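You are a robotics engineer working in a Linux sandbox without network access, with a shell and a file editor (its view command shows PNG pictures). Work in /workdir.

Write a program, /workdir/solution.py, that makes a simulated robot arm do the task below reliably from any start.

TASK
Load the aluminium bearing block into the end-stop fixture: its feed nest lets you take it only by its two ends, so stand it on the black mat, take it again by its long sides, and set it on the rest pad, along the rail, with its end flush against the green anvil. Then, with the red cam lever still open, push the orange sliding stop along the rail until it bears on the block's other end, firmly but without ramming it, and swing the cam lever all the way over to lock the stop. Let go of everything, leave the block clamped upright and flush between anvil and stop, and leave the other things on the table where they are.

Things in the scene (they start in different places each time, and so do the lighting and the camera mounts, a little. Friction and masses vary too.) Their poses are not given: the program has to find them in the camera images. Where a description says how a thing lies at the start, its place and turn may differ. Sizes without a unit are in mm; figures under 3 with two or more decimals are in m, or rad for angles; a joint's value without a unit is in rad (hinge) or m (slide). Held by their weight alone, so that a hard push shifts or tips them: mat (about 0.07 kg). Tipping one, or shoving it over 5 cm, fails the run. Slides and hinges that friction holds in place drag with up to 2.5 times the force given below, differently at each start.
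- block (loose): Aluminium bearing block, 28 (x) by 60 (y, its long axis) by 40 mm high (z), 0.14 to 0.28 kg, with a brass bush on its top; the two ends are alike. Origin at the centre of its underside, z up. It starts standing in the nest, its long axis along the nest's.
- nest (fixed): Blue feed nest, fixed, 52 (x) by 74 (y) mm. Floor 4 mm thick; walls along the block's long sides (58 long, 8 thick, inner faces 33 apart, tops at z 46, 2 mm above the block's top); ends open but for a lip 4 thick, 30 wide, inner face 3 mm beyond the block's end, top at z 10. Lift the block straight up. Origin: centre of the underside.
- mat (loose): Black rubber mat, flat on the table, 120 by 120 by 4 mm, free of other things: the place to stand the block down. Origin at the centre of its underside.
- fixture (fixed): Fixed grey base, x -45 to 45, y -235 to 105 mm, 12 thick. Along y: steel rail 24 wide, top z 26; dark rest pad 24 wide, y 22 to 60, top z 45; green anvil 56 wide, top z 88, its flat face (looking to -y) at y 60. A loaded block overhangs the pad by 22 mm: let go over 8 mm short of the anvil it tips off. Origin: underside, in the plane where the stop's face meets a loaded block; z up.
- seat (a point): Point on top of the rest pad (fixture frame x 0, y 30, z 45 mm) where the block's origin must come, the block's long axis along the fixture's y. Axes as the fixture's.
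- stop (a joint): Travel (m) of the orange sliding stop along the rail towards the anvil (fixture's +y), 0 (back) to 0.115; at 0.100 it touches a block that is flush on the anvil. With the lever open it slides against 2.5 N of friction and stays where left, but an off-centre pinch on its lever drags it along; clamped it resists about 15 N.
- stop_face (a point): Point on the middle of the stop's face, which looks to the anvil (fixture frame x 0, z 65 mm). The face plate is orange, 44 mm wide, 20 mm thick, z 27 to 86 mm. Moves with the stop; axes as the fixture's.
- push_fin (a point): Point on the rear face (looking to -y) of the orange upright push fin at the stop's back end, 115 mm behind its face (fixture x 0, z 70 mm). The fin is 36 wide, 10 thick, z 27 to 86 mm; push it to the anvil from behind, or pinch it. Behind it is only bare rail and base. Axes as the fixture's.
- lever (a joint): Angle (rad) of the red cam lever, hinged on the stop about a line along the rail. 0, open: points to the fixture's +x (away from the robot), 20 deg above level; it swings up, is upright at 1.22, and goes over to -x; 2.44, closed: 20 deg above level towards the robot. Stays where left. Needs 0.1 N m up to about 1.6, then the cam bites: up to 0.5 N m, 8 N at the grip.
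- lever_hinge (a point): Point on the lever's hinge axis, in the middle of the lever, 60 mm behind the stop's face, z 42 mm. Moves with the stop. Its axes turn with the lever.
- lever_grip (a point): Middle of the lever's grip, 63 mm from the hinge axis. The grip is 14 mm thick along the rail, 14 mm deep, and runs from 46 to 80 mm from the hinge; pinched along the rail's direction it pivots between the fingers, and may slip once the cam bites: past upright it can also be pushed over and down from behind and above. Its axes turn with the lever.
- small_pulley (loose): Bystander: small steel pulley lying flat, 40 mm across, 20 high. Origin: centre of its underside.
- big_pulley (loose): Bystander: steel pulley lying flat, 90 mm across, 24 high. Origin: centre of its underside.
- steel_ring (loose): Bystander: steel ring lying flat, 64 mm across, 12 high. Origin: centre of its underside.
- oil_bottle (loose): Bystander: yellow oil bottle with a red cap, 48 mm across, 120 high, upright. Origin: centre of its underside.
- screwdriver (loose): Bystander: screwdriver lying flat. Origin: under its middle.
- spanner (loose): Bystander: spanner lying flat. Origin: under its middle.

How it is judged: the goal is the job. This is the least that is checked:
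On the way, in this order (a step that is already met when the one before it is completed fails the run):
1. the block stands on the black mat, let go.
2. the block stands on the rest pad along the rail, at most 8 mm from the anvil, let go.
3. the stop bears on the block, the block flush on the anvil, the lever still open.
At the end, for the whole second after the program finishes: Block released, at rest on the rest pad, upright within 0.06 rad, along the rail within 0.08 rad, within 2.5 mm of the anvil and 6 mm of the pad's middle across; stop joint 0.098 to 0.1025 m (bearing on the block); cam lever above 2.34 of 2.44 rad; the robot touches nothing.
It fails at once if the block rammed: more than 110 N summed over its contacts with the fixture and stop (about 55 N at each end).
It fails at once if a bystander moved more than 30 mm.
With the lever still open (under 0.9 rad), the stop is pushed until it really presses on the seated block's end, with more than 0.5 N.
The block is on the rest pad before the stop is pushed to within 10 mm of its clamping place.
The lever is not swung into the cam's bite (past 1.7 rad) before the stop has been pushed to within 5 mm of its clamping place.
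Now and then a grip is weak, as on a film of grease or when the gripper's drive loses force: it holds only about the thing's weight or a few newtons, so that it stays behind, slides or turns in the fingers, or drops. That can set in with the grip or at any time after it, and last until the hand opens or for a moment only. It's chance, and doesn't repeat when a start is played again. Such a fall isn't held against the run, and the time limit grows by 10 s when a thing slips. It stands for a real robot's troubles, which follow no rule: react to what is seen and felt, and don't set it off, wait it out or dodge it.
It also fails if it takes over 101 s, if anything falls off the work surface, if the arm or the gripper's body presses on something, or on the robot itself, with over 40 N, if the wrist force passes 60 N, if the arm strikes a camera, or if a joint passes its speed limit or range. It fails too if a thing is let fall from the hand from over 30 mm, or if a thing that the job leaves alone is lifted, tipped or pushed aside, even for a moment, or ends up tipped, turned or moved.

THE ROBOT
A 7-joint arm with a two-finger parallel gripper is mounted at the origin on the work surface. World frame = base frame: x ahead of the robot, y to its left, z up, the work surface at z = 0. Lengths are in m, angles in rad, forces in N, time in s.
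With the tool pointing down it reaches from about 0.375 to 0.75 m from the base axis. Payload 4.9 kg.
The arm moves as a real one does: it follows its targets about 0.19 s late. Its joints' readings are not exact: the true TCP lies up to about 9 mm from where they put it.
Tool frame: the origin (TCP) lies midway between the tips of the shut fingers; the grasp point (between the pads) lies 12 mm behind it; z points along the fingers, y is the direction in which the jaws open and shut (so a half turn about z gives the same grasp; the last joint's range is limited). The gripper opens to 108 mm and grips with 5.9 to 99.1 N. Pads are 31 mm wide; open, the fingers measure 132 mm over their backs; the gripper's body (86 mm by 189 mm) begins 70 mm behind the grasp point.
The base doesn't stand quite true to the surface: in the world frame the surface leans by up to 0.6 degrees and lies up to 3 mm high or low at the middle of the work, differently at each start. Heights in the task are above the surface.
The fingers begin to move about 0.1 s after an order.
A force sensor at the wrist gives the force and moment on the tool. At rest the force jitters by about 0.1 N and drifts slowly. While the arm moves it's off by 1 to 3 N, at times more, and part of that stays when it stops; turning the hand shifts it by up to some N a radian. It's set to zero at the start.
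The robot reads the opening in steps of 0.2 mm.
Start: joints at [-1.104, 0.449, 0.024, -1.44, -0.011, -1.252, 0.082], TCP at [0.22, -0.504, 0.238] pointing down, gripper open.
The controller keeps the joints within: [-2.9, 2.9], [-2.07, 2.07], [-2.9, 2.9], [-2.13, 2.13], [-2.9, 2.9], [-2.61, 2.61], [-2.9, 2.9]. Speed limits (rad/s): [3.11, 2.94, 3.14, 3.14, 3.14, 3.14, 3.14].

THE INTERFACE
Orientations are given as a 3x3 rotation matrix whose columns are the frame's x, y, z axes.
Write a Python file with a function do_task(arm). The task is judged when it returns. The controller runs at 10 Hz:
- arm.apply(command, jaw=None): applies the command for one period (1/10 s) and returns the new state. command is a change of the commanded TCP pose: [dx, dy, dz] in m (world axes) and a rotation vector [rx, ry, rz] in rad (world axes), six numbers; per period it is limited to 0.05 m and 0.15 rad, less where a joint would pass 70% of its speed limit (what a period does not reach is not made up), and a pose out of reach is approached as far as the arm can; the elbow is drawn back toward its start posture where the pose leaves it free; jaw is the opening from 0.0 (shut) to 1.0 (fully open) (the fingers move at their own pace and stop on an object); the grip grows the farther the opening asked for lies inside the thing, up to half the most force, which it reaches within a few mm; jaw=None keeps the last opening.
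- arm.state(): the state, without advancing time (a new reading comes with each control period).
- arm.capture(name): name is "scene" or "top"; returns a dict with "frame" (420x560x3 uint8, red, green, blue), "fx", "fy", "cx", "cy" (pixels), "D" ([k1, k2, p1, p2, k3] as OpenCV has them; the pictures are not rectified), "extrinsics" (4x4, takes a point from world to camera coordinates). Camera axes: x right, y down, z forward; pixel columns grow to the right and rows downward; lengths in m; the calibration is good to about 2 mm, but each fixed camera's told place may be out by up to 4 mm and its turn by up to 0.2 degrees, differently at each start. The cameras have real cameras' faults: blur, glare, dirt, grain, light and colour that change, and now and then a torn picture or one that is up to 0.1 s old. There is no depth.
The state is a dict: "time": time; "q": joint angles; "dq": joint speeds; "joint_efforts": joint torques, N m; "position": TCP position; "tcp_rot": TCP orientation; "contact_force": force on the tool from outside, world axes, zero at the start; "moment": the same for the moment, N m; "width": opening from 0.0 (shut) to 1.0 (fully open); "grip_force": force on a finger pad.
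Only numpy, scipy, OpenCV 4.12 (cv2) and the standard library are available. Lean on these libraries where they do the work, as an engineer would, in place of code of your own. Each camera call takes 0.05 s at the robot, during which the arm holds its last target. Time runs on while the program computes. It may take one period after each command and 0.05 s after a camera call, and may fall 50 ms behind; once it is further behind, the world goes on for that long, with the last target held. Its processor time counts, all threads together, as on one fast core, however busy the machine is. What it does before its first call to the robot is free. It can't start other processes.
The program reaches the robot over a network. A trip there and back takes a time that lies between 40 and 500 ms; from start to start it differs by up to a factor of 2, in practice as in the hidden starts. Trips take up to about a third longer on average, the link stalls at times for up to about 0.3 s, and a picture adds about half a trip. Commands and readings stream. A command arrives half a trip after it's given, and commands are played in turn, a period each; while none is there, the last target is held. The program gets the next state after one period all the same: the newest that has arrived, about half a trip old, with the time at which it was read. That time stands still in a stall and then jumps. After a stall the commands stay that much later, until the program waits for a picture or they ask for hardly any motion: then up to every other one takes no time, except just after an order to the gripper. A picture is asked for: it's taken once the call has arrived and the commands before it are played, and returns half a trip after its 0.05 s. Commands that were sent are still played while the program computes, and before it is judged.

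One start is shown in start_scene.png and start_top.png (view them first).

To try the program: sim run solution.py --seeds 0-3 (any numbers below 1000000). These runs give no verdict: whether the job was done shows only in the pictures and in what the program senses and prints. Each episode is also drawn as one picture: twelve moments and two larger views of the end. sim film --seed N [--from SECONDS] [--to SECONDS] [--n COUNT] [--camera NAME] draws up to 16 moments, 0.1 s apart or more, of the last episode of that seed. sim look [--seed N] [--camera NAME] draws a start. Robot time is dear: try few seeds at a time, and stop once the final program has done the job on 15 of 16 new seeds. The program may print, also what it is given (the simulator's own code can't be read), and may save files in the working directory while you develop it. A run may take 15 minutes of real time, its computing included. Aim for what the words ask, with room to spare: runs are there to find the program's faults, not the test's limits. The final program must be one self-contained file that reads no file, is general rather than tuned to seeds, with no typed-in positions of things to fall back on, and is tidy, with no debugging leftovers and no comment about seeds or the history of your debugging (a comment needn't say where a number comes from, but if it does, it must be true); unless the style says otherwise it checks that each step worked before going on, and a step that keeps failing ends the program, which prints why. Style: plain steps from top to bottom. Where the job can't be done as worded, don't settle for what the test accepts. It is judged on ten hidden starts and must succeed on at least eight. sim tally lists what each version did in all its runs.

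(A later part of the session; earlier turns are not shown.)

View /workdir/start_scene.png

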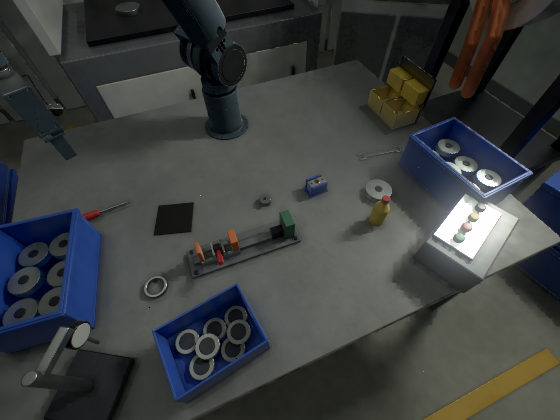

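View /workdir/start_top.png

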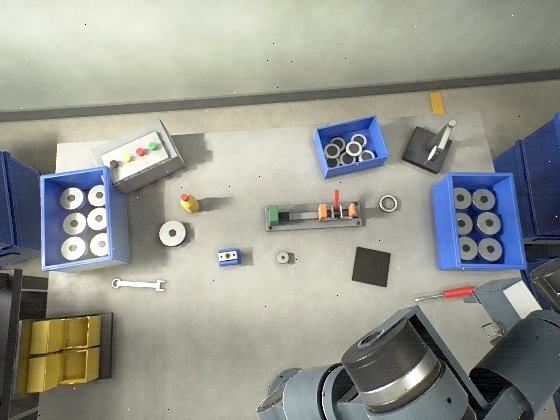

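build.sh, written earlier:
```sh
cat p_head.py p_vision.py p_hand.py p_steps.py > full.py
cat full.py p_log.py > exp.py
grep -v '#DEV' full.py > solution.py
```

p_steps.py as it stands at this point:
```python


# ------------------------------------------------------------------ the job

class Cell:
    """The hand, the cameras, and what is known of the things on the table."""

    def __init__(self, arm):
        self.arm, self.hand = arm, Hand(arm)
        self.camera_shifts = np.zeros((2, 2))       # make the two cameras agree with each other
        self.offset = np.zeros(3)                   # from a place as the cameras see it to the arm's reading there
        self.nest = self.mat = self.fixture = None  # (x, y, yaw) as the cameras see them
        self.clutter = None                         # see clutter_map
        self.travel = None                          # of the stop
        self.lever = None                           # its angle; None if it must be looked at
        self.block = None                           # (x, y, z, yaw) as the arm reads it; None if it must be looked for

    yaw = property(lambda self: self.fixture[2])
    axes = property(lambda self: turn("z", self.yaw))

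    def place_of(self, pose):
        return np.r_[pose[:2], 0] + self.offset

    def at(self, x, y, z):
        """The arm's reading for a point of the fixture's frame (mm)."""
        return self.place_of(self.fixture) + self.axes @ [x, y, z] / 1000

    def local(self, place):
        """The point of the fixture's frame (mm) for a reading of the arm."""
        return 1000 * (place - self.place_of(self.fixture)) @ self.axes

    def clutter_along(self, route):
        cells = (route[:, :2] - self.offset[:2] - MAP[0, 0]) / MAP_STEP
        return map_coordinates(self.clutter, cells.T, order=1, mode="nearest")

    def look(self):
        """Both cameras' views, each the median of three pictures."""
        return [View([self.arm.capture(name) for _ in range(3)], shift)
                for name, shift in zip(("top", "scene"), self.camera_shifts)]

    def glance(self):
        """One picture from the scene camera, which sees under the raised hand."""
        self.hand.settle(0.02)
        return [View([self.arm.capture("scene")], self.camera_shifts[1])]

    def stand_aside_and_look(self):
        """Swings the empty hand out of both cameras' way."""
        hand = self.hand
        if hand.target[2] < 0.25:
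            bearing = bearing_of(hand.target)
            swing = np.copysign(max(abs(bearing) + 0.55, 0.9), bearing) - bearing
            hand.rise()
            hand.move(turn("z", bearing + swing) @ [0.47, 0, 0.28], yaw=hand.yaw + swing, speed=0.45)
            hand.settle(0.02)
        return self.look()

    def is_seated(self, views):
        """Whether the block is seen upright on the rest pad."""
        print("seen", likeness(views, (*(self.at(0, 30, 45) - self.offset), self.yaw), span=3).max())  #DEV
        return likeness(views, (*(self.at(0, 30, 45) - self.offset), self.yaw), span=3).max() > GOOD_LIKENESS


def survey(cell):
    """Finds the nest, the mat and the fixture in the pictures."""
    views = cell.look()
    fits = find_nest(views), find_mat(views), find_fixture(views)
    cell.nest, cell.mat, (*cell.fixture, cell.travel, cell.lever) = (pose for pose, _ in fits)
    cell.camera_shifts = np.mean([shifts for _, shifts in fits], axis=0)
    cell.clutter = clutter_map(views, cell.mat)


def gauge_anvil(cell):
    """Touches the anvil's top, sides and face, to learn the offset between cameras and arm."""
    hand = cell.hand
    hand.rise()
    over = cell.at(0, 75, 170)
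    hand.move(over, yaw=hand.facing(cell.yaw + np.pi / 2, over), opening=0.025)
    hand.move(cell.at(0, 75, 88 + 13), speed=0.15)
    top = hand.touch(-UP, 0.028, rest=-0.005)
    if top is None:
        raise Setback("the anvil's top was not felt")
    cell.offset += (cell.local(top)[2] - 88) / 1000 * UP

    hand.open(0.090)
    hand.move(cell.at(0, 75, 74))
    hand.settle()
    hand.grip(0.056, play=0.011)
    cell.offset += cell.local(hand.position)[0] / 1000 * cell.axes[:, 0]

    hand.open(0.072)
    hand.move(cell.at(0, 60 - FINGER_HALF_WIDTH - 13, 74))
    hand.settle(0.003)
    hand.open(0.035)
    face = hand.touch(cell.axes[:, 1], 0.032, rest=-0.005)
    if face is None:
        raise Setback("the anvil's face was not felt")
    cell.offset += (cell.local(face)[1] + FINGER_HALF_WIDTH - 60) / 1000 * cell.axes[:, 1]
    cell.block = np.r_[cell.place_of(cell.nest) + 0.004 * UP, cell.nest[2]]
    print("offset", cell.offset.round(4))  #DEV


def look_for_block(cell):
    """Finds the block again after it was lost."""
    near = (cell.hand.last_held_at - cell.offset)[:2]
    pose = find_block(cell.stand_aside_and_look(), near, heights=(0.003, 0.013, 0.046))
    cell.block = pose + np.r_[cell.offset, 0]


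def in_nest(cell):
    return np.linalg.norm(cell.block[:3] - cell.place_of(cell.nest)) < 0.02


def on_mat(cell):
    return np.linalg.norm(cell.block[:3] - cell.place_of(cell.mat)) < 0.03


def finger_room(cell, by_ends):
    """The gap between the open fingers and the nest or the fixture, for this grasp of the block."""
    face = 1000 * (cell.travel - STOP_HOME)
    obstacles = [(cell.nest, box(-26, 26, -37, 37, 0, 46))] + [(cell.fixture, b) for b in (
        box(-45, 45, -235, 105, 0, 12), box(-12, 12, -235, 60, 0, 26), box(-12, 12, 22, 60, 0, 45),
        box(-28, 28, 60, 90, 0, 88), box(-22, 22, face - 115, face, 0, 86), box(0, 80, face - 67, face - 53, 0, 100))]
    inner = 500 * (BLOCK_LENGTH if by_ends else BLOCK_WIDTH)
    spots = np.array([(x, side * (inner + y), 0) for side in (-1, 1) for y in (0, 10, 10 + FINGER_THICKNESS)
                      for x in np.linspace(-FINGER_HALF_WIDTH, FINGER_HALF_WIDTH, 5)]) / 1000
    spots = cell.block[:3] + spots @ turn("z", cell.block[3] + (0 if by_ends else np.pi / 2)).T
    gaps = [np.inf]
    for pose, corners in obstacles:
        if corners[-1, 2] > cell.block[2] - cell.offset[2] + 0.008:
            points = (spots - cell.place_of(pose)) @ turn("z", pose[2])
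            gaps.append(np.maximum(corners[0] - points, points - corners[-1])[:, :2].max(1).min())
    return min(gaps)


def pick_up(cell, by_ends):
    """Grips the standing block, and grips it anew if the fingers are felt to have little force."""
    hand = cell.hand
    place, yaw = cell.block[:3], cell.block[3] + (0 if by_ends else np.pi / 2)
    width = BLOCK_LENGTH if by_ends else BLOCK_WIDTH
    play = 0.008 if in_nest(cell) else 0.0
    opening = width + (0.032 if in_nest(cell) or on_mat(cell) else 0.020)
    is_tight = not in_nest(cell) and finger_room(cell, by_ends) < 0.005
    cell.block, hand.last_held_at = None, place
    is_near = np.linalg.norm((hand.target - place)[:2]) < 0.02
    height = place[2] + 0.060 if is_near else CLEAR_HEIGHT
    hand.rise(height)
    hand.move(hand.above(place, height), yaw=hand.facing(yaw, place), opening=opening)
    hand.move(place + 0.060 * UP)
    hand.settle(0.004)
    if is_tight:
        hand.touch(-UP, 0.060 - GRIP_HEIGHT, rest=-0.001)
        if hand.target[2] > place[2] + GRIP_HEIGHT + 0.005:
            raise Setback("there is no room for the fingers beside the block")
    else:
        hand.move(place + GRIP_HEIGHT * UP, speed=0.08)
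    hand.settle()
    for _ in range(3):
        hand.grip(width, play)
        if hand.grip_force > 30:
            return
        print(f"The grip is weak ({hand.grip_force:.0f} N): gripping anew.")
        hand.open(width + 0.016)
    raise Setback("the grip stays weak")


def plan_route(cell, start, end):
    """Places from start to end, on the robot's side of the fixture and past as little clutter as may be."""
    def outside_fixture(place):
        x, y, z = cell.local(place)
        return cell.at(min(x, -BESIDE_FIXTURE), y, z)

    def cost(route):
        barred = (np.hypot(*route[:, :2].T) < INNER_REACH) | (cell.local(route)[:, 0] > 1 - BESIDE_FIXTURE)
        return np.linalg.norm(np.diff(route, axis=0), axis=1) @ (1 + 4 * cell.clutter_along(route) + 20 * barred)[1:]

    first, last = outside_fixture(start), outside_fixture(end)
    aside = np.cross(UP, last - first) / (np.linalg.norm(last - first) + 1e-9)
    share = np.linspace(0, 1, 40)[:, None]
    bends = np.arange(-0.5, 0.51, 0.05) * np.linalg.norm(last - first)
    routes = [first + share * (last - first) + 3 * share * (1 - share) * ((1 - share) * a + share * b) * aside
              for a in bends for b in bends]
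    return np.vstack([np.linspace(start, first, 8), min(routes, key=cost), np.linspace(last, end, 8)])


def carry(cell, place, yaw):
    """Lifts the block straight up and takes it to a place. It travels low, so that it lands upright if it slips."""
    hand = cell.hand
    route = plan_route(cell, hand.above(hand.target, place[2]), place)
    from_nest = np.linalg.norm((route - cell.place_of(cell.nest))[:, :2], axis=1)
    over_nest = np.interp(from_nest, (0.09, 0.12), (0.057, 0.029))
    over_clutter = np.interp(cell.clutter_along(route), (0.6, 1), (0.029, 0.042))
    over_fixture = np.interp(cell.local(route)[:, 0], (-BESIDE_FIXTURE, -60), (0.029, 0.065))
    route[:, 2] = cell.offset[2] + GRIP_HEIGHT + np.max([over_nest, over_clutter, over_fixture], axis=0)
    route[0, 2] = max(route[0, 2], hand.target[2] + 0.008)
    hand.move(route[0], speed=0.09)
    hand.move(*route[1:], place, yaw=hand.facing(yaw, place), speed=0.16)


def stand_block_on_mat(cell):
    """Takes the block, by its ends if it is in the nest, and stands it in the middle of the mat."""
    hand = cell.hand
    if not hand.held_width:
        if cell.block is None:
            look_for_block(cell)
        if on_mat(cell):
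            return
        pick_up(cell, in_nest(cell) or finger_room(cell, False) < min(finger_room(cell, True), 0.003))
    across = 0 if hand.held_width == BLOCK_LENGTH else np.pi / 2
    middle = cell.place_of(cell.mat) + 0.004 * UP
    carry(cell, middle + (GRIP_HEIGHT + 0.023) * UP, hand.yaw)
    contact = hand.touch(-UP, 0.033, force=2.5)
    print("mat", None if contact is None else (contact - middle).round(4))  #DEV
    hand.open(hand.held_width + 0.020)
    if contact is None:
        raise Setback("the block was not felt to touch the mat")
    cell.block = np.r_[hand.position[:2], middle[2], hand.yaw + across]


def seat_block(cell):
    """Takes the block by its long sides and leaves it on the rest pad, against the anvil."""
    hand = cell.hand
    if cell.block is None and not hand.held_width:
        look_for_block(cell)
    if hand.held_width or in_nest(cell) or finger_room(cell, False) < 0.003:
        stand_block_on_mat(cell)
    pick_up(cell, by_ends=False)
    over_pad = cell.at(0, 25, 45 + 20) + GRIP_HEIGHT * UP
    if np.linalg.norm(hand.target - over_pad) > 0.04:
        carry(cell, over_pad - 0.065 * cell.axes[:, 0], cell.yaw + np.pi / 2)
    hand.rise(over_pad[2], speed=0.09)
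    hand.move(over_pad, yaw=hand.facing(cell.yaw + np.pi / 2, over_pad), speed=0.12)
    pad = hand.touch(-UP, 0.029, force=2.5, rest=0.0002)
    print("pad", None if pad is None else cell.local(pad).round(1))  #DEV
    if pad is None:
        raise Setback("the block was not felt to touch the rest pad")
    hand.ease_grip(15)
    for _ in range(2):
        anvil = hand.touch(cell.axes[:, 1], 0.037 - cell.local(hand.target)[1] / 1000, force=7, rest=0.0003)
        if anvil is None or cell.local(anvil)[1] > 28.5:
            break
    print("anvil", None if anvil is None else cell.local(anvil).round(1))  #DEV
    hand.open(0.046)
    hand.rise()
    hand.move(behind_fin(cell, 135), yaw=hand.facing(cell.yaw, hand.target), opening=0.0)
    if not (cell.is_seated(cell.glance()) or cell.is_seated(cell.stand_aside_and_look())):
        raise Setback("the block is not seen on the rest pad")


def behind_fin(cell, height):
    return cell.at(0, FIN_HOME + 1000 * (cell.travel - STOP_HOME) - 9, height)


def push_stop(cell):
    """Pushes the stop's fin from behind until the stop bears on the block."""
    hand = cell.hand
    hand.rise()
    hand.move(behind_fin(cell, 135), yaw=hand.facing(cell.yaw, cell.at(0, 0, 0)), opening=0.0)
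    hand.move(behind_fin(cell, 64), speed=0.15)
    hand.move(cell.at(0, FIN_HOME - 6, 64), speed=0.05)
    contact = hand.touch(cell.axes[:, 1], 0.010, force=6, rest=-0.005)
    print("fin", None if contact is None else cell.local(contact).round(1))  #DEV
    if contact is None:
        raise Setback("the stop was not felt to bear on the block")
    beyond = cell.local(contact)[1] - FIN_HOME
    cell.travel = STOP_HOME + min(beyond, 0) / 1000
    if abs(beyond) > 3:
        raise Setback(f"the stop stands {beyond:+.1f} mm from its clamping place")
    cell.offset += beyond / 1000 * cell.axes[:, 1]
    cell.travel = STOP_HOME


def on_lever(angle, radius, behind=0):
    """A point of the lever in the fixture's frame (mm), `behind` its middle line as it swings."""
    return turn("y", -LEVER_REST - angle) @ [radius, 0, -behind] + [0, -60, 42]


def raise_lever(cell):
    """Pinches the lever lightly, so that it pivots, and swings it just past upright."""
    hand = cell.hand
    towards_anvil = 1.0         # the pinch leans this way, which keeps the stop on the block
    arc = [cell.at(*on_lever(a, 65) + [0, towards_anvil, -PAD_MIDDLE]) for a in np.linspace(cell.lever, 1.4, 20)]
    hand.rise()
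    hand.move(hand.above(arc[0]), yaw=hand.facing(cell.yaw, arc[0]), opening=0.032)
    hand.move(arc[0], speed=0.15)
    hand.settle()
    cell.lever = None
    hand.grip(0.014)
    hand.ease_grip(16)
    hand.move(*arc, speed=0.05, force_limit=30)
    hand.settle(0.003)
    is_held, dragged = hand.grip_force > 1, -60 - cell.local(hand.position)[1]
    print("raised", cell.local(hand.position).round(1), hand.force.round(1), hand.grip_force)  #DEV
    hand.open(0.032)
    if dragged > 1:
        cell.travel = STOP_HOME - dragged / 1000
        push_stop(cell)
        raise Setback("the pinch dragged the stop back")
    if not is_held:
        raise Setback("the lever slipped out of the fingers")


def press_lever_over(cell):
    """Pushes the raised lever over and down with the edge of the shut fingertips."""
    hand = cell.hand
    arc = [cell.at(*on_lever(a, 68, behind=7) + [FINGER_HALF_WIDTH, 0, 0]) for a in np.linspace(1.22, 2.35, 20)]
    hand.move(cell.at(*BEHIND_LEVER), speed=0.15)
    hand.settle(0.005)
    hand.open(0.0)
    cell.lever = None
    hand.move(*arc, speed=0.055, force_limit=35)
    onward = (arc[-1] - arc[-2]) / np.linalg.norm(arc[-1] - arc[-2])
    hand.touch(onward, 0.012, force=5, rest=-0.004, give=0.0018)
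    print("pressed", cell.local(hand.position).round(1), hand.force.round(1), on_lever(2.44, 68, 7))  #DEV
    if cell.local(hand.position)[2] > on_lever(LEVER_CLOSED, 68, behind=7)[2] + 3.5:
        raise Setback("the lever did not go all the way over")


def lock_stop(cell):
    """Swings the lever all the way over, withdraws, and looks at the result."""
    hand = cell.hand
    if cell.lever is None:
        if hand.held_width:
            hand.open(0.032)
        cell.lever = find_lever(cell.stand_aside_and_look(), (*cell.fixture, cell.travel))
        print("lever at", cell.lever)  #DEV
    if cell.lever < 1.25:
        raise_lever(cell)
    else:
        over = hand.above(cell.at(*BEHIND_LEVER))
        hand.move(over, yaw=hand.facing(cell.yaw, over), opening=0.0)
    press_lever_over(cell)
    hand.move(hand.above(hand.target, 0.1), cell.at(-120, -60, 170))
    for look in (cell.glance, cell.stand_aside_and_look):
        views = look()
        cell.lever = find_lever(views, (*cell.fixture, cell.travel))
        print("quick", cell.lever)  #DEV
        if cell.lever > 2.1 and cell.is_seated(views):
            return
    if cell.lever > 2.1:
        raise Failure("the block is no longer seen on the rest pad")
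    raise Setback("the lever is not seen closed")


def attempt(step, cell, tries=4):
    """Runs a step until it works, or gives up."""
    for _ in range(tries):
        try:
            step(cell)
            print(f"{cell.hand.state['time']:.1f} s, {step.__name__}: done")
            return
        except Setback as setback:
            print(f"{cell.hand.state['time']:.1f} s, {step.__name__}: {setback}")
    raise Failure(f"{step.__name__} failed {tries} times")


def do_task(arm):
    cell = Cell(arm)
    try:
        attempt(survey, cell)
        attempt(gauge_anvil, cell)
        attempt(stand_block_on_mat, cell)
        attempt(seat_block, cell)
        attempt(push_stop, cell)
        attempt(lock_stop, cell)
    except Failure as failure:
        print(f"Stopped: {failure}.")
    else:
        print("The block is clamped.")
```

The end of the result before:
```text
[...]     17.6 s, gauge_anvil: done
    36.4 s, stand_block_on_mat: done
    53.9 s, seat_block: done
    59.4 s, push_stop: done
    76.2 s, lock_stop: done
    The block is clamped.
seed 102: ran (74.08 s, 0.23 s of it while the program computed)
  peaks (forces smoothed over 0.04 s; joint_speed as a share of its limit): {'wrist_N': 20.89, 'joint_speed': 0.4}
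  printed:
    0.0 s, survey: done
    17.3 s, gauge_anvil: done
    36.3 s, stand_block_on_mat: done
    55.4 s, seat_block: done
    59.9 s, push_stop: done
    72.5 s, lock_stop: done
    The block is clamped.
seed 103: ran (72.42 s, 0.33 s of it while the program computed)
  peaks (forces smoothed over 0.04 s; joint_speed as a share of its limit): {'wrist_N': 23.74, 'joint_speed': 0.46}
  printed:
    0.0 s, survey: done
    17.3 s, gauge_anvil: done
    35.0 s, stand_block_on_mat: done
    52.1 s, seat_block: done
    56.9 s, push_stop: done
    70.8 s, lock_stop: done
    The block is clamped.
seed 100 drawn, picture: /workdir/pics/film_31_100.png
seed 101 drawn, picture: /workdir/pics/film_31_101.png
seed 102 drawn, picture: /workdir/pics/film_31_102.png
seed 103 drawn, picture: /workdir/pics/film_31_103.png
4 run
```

```bash
cd /workdir; cat > p_inj2.py <<'E'

_plain = do_task
def do_task(arm):
    class I:
        jaw=1.; n=0; left=0; todo={14,28}; k=None
        def state(s): return arm.state()
        def capture(s,n):
            c=arm.capture(n)
            if s.k is None: s.k=int(abs(c['extrinsics'][0,3])*1e7)%14+5; print("k",s.k)
            return c
        def apply(s,c,jaw=None):
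            st=arm.state(); w=round(st['width']*108)
            if jaw is not None: s.jaw=jaw
            s.n = s.n+1 if st['grip_force']>4 and w in s.todo else 0
            if (w==14 and s.n==s.k) or (w==28 and s.n>15 and c[2]<0 and abs(c[0])+abs(c[1])<1e-6 and st['position'][2]>.065):
                s.todo.remove(w); s.left=4 if w==28 else 18; jaw=st['width']+(.0055 if w==28 else .03); print("INJECT %.1f"%st['time'],st['position'].round(3))
            elif s.left:
                s.left-=1; jaw=None if s.left else s.jaw
            return arm.apply(c,jaw)
    _plain(I())
E
cat full.py p_inj2.py p_log.py > inj.py; sim run inj.py --seeds 15-16 | grep -v -e drawn -e '\] \[' 
```

View /workdir/pics/film_31_101.png

```text
seed 15: ran (84.63 s, 0.38 s of it while the program computed)
  peaks (forces smoothed over 0.04 s; joint_speed as a share of its limit): {'wrist_N': 23.38, 'joint_speed': 0.39}
  printed:
    k 6
    0.0 s, survey: done
    offset [ 0.0001  0.006  -0.0029]
    17.8 s, gauge_anvil: done
    mat [ 0.     -0.0001  0.0122]
    35.2 s, stand_block_on_mat: done
    INJECT 45.6 [0.6   0.077 0.076]
    pad [ 0.1 24.9 77.4]
    anvil [ 0.  29.5 77.5]
    seen 0.9124929
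    51.4 s, seat_block: done
    fin [  -1.1 -126.7   64.6]
    58.4 s, push_stop: done
    INJECT 62.2 [ 0.661 -0.005  0.059]
    64.6 s, lock_stop: the lever slipped out of the fingers
    lever at 0.16266666666666665
    quick 2.44
    seen 0.9224529
    82.9 s, lock_stop: done
    The block is clamped.
    log 20
seed 16: ran (53.5 s, 2.4 s of it while the program computed)
  peaks (forces smoothed over 0.04 s; joint_speed as a share of its limit): {'wrist_N': 22.14, 'joint_speed': 0.34}
  printed:
    k 6
    0.0 s, survey: done
    offset [0.0004 0.0065 0.001 ]
    15.2 s, gauge_anvil: done
    mat [-0.     -0.0002  0.0157]
    34.0 s, stand_block_on_mat: done
    INJECT 43.0 [0.592 0.061 0.08 ]
    pad [ 0.2 24.6 78.8]
    44.0 s, seat_block: it slipped out of the fingers
    found [ 0.6066  0.0027 -0.0022  0.1665] 0.6184958815574646 [[0.54707325]]
    46.2 s, seat_block: no upright block is seen near where it was lost; it may have tipped over
    found [ 0.6067  0.0027 -0.002   0.169 ] 0.6190853118896484 [[0.5503756]]
    46.2 s, seat_block: no upright block is seen near where it was lost; it may have tipped over
    found [ 0.6067  0.0026 -0.002   0.1731] 0.619741678237915 [[0.5494006]]
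    46.2 s, seat_block: no upright block is seen near where it was lost; it may have tipped over
    Stopped: seat_block failed 4 times.
    log 19
2 run
```

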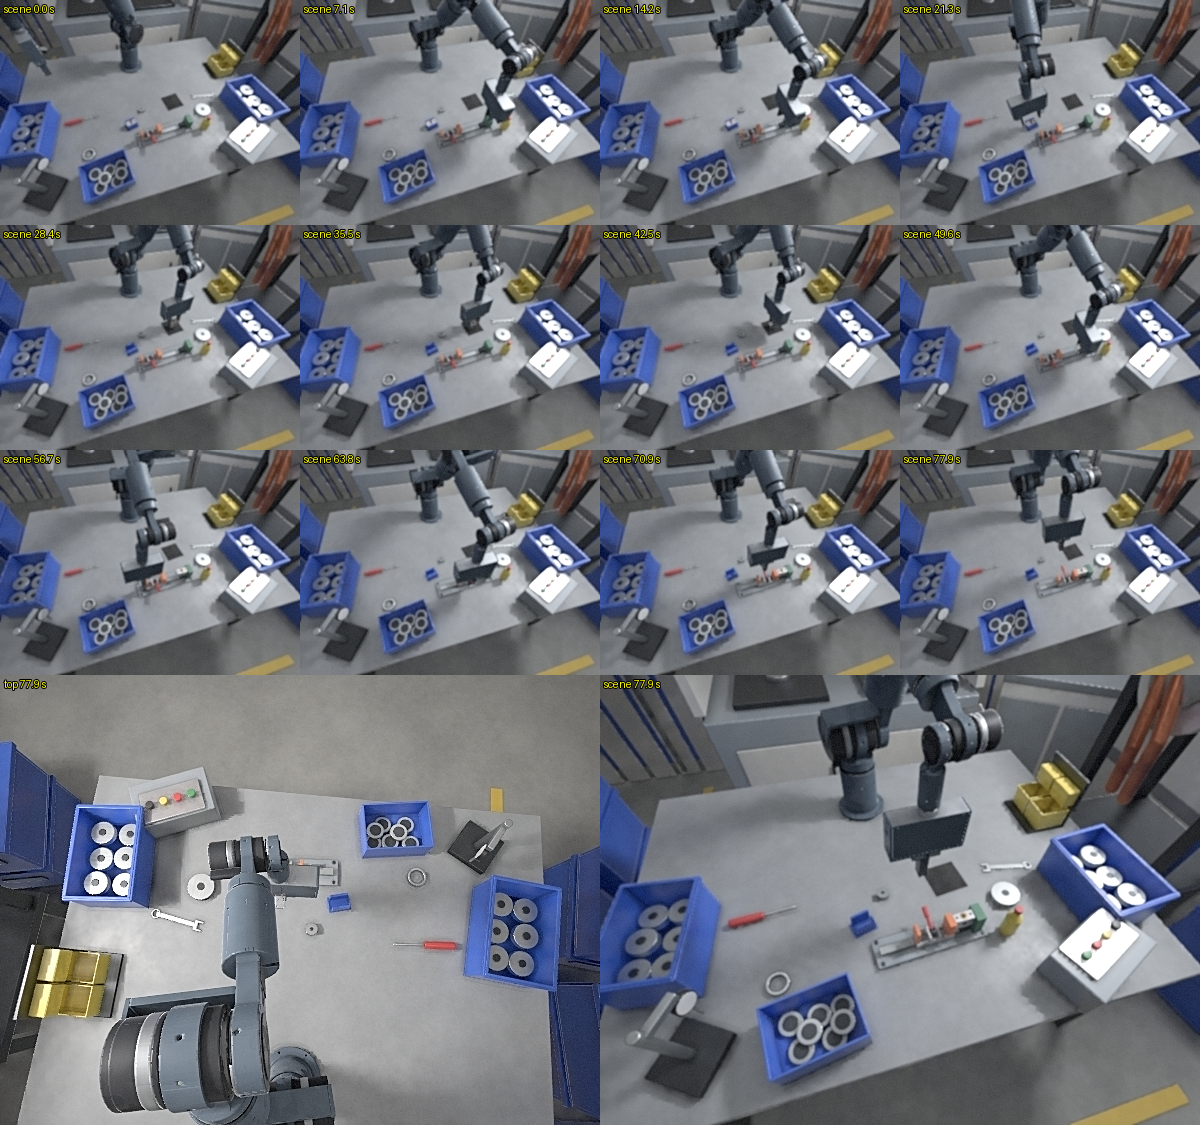

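```bash
cd /workdir; python3 - <<'E'
s=open('p_steps.py').read()
a='''    pad = hand.touch(-UP'''
s=s.replace(a,'''    hand.touch(cell.axes[:, 1], 0.011, rest=-0.0012)     # next to the anvil, the pad would bear it if it slipped
'''+a)
open('p_steps.py','w').write(s)
E
sh build.sh; cat full.py p_inj2.py p_log.py > inj.py; sim run inj.py --seeds 16-17 | grep -v -e drawn -e '\] \[' 
```

```text
seed 16: ran (81.02 s, 0.38 s of it while the program computed)
  peaks (forces smoothed over 0.04 s; joint_speed as a share of its limit): {'wrist_N': 22.44, 'joint_speed': 0.39}
  printed:
    k 6
    0.0 s, survey: done
    offset [0.0004 0.0065 0.001 ]
    15.2 s, gauge_anvil: done
    mat [-0.     -0.0002  0.0157]
    34.3 s, stand_block_on_mat: done
    INJECT 44.5 [0.592 0.067 0.08 ]
    pad [ 0.2 29.6 78.9]
    anvil None
    seen 0.9199256
    50.0 s, seat_block: done
    fin [   0.2 -126.9   64.2]
    55.2 s, push_stop: done
    INJECT 58.8 [ 0.661 -0.014  0.064]
    61.3 s, lock_stop: the lever slipped out of the fingers
    lever at 0.16266666666666665
    quick 2.44
    seen 0.9239347
    79.4 s, lock_stop: done
    The block is clamped.
    log 22
seed 17: ran (76.22 s, 0.41 s of it while the program computed)
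  peaks (forces smoothed over 0.04 s; joint_speed as a share of its limit): {'wrist_N': 23.81, 'joint_speed': 0.43}
  printed:
    k 13
    0.0 s, survey: done
    offset [0.0011 0.0047 0.001 ]
    15.4 s, gauge_anvil: done
    mat [ 0.0001 -0.0002  0.0161]
    32.1 s, stand_block_on_mat: done
    INJECT 41.3 [0.585 0.115 0.081]
    pad [ 0.1 28.8 77.3]
    anvil [-0.1 29.8 77.4]
    seen 0.9724374
    46.1 s, seat_block: done
    fin [  -0.4 -126.6   64.6]
    51.7 s, push_stop: done
    INJECT 56.1 [0.62  0.021 0.078]
    58.3 s, lock_stop: the lever slipped out of the fingers
    lever at 0.6506666666666666
    quick 2.44
    seen 0.9647273
    74.6 s, lock_stop: done
    The block is clamped.
    log 21
2 run
```

```bash
cd /workdir; sim run solution.py --seeds 200-203 | grep -v ': done$' | grep -v printed;  sim run solution.py --seeds 204-207 | grep -v ': done$' | grep -v printed
```

```text
seed 200: ran (77.58 s, 0.25 s of it while the program computed)
  peaks (forces smoothed over 0.04 s; joint_speed as a share of its limit): {'wrist_N': 20.07, 'joint_speed': 0.39}
    The block is clamped.
seed 201: ran (73.55 s, 0.23 s of it while the program computed)
  peaks (forces smoothed over 0.04 s; joint_speed as a share of its limit): {'wrist_N': 23.19, 'joint_speed': 0.35}
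    The block is clamped.
seed 202: ran (69.62 s, 0.33 s of it while the program computed)
  peaks (forces smoothed over 0.04 s; joint_speed as a share of its limit): {'wrist_N': 30.0, 'joint_speed': 0.44}
    The block is clamped.
seed 203: ran (75.77 s, 0.33 s of it while the program computed)
  peaks (forces smoothed over 0.04 s; joint_speed as a share of its limit): {'wrist_N': 18.47, 'joint_speed': 0.38}
    The block is clamped.
seed 200 drawn, picture: /workdir/pics/film_39_200.png
seed 201 drawn, picture: /workdir/pics/film_39_201.png
seed 202 drawn, picture: /workdir/pics/film_39_202.png
seed 203 drawn, picture: /workdir/pics/film_39_203.png
4 run
seed 204: ran (71.65 s, 0.24 s of it while the program computed)
  peaks (forces smoothed over 0.04 s; joint_speed as a share of its limit): {'wrist_N': 19.47, 'joint_speed': 0.46}
    The block is clamped.
seed 205: ran (77.42 s, 0.28 s of it while the program computed)
  peaks (forces smoothed over 0.04 s; joint_speed as a share of its limit): {'wrist_N': 20.01, 'joint_speed': 0.4}
    The block is clamped.
seed 206: ran (70.42 s, 0.25 s of it while the program computed)
  peaks (forces smoothed over 0.04 s; joint_speed as a share of its limit): {'wrist_N': 22.43, 'joint_speed': 0.43}
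    The block is clamped.
seed 207: ran (74.16 s, 0.23 s of it while the program computed)
  peaks (forces smoothed over 0.04 s; joint_speed as a share of its limit): {'wrist_N': 24.0, 'joint_speed': 0.39}
    The block is clamped.
seed 204 drawn, picture: /workdir/pics/film_43_204.png
seed 205 drawn, picture: /workdir/pics/film_43_205.png
seed 206 drawn, picture: /workdir/pics/film_43_206.png
seed 207 drawn, picture: /workdir/pics/film_43_207.png
4 run
```

```bash
cd /workdir; sim run solution.py --seeds 208-211 | grep -v ': done$' | grep -v printed;  sim run solution.py --seeds 212-215 | grep -v ': done$' | grep -v printed; sim tally | tail -4
python3 - <<'E'
import cv2,glob,numpy as np
ims=[]
for s in range(200,216):
    im=cv2.imread(glob.glob(f'pics/film_*_{s}.png')[0])[675:,600:][140:340,190:450]
    im=cv2.resize(im,None,fx=1.9,fy=1.9,interpolation=cv2.INTER_CUBIC);cv2.putText(im,str(s),(5,20),0,.7,(0,255,255),2);ims.append(im)
cv2.imwrite('v.png',np.vstack([np.hstack(ims[i:i+4]) for i in range(0,16,4)]))
E
```

View /workdir/v.png

```text
seed 208: ran (74.28 s, 0.28 s of it while the program computed)
  peaks (forces smoothed over 0.04 s; joint_speed as a share of its limit): {'wrist_N': 20.39, 'joint_speed': 0.49}
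    The block is clamped.
seed 209: ran (76.63 s, 0.28 s of it while the program computed)
  peaks (forces smoothed over 0.04 s; joint_speed as a share of its limit): {'wrist_N': 19.29, 'joint_speed': 0.5}
    The block is clamped.
seed 210: ran (69.68 s, 0.28 s of it while the program computed)
  peaks (forces smoothed over 0.04 s; joint_speed as a share of its limit): {'wrist_N': 20.35, 'joint_speed': 0.5}
    The block is clamped.
seed 211: ran (75.07 s, 0.22 s of it while the program computed)
  peaks (forces smoothed over 0.04 s; joint_speed as a share of its limit): {'wrist_N': 22.28, 'joint_speed': 0.38}
    The block is clamped.
seed 208 drawn, picture: /workdir/pics/film_47_208.png
seed 209 drawn, picture: /workdir/pics/film_47_209.png
seed 210 drawn, picture: /workdir/pics/film_47_210.png
seed 211 drawn, picture: /workdir/pics/film_47_211.png
4 run
seed 212: ran (68.82 s, 0.27 s of it while the program computed)
  peaks (forces smoothed over 0.04 s; joint_speed as a share of its limit): {'wrist_N': 21.95, 'joint_speed': 0.4}
    The block is clamped.
seed 213: ran (73.89 s, 0.29 s of it while the program computed)
  peaks (forces smoothed over 0.04 s; joint_speed as a share of its limit): {'wrist_N': 20.66, 'joint_speed': 0.39}
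    The block is clamped.
seed 214: ran (74.46 s, 0.28 s of it while the program computed)
  peaks (forces smoothed over 0.04 s; joint_speed as a share of its limit): {'wrist_N': 21.73, 'joint_speed': 0.57}
    The block is clamped.
seed 215: ran (73.23 s, 0.28 s of it while the program computed)
  peaks (forces smoothed over 0.04 s; joint_speed as a share of its limit): {'wrist_N': 18.85, 'joint_speed': 0.39}
    The block is clamped.
seed 212 drawn, picture: /workdir/pics/film_51_212.png
seed 213 drawn, picture: /workdir/pics/film_51_213.png
seed 214 drawn, picture: /workdir/pics/film_51_214.png
seed 215 drawn, picture: /workdir/pics/film_51_215.png
4 run
version 10, solution.py: 4 runs, on seeds 100-103; peak wrist force 24 N, highest fall 0 mm, largest shift of a thing to be left alone 0 mm
version 11, inj.py: 2 runs, on seeds 15-16; peak wrist force 23 N, highest fall 13 mm, largest shift of a thing to be left alone 0 mm
version 12, inj.py: 2 runs, on seeds 16-17; peak wrist force 24 N, highest fall 13 mm, largest shift of a thing to be left alone 0 mm
version 13, solution.py as it stands: 16 runs, on seeds 200-215; peak wrist force 30 N, highest fall 0 mm, largest shift of a thing to be left alone 0 mm
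```

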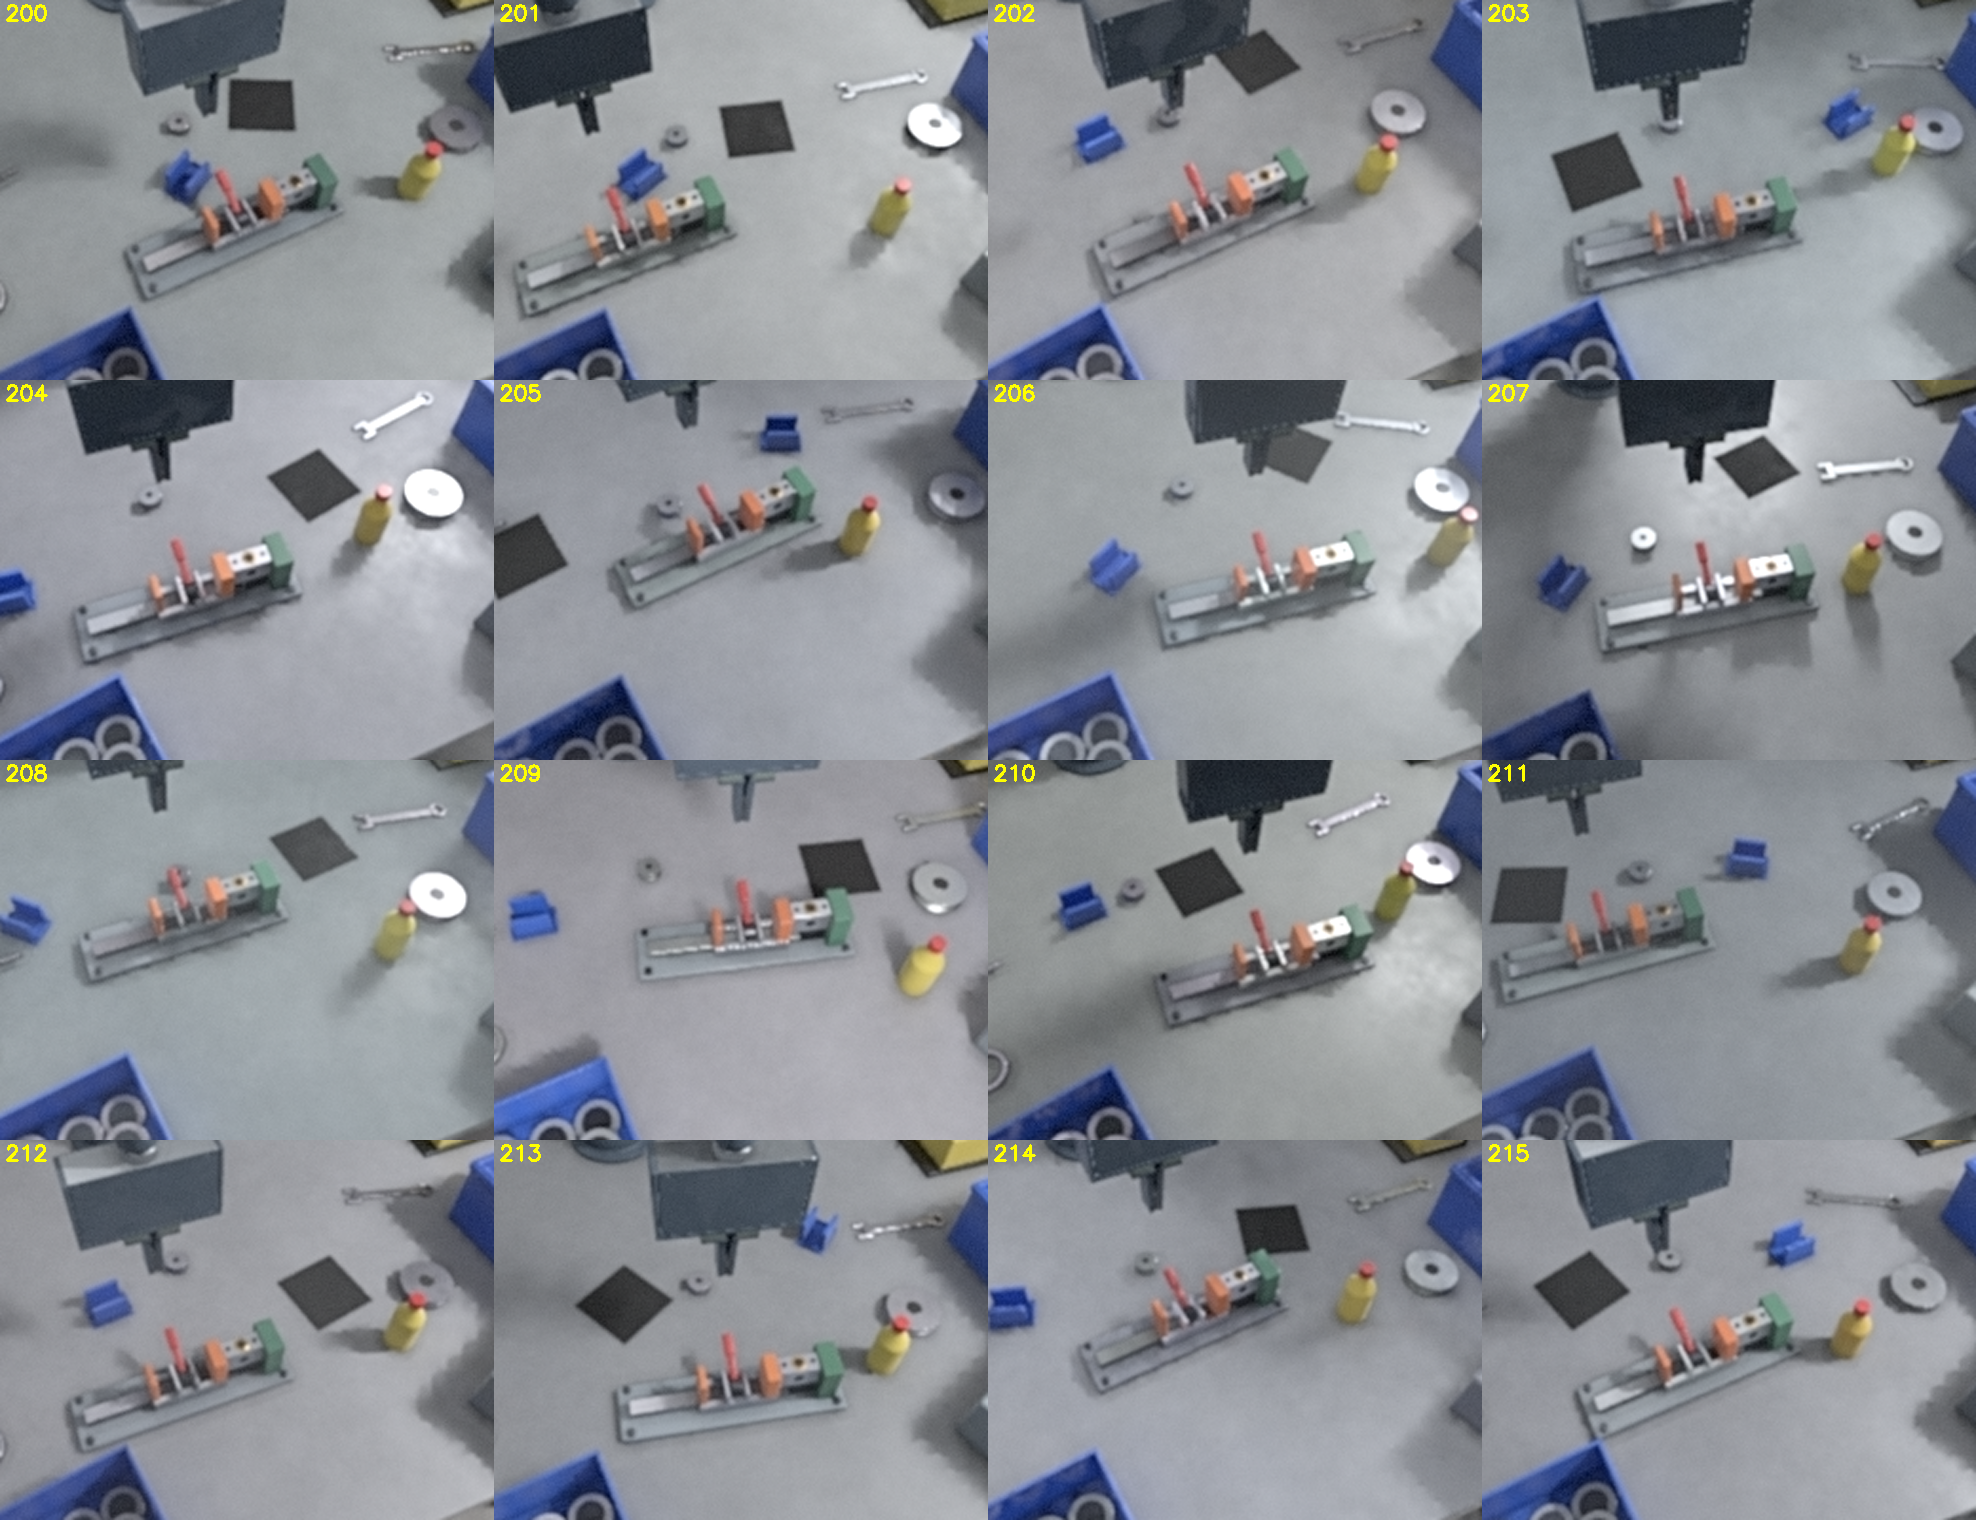

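```bash
cd /workdir; grep -n -i -e 'DEV' -e seed -e 'open(' solution.py | grep -v 'hand.open\|self.open\|def open'; grep -c . solution.py; mkdir -p dev; mv p_*.py t?.py v.py v2.py v*.png an.py pl.py exp.py inj.py full.py grab.py *.sh data dev/; rm -rf __pycache__; ls; sim tally
```

```text
653
dev
pics
solution.py
start_scene.png
start_top.png
versions 1-1: 2 runs
version 2, grab.py: 6 runs, on seeds 5-10; peak wrist force 0 N, highest fall 0 mm, largest shift of a thing to be left alone 0 mm
version 3, exp.py: 1 runs, on seeds 0; peak wrist force 37 N, highest fall 0 mm, largest shift of a thing to be left alone 0 mm
version 4, exp.py: 1 runs, on seeds 0; peak wrist force 52 N, highest fall 0 mm, largest shift of a thing to be left alone 0 mm
version 5, exp.py: 1 runs, on seeds 10; peak wrist force 38 N, highest fall 0 mm, largest shift of a thing to be left alone 0 mm
version 6, exp.py: 2 runs, on seeds 0-1; peak wrist force 25 N, highest fall 0 mm, largest shift of a thing to be left alone 0 mm
version 7, exp.py: 6 runs, on seeds 2-7; peak wrist force 27 N, highest fall 0 mm, largest shift of a thing to be left alone 0 mm
version 8, inj.py: 4 runs, on seeds 11-14; peak wrist force 46 N, highest fall 39 mm, largest shift of a thing to be left alone 30 mm
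version 9, inj.py: 4 runs, on seeds 11-14; peak wrist force 63 N, highest fall 17 mm, largest shift of a thing to be left alone 0 mm
version 10, solution.py: 4 runs, on seeds 100-103; peak wrist force 24 N, highest fall 0 mm, largest shift of a thing to be left alone 0 mm
version 11, inj.py: 2 runs, on seeds 15-16; peak wrist force 23 N, highest fall 13 mm, largest shift of a thing to be left alone 0 mm
version 12, inj.py: 2 runs, on seeds 16-17; peak wrist force 24 N, highest fall 13 mm, largest shift of a thing to be left alone 0 mm
version 13, solution.py as it stands: 16 runs, on seeds 200-215; peak wrist force 30 N, highest fall 0 mm, largest shift of a thing to be left alone 0 mm
```

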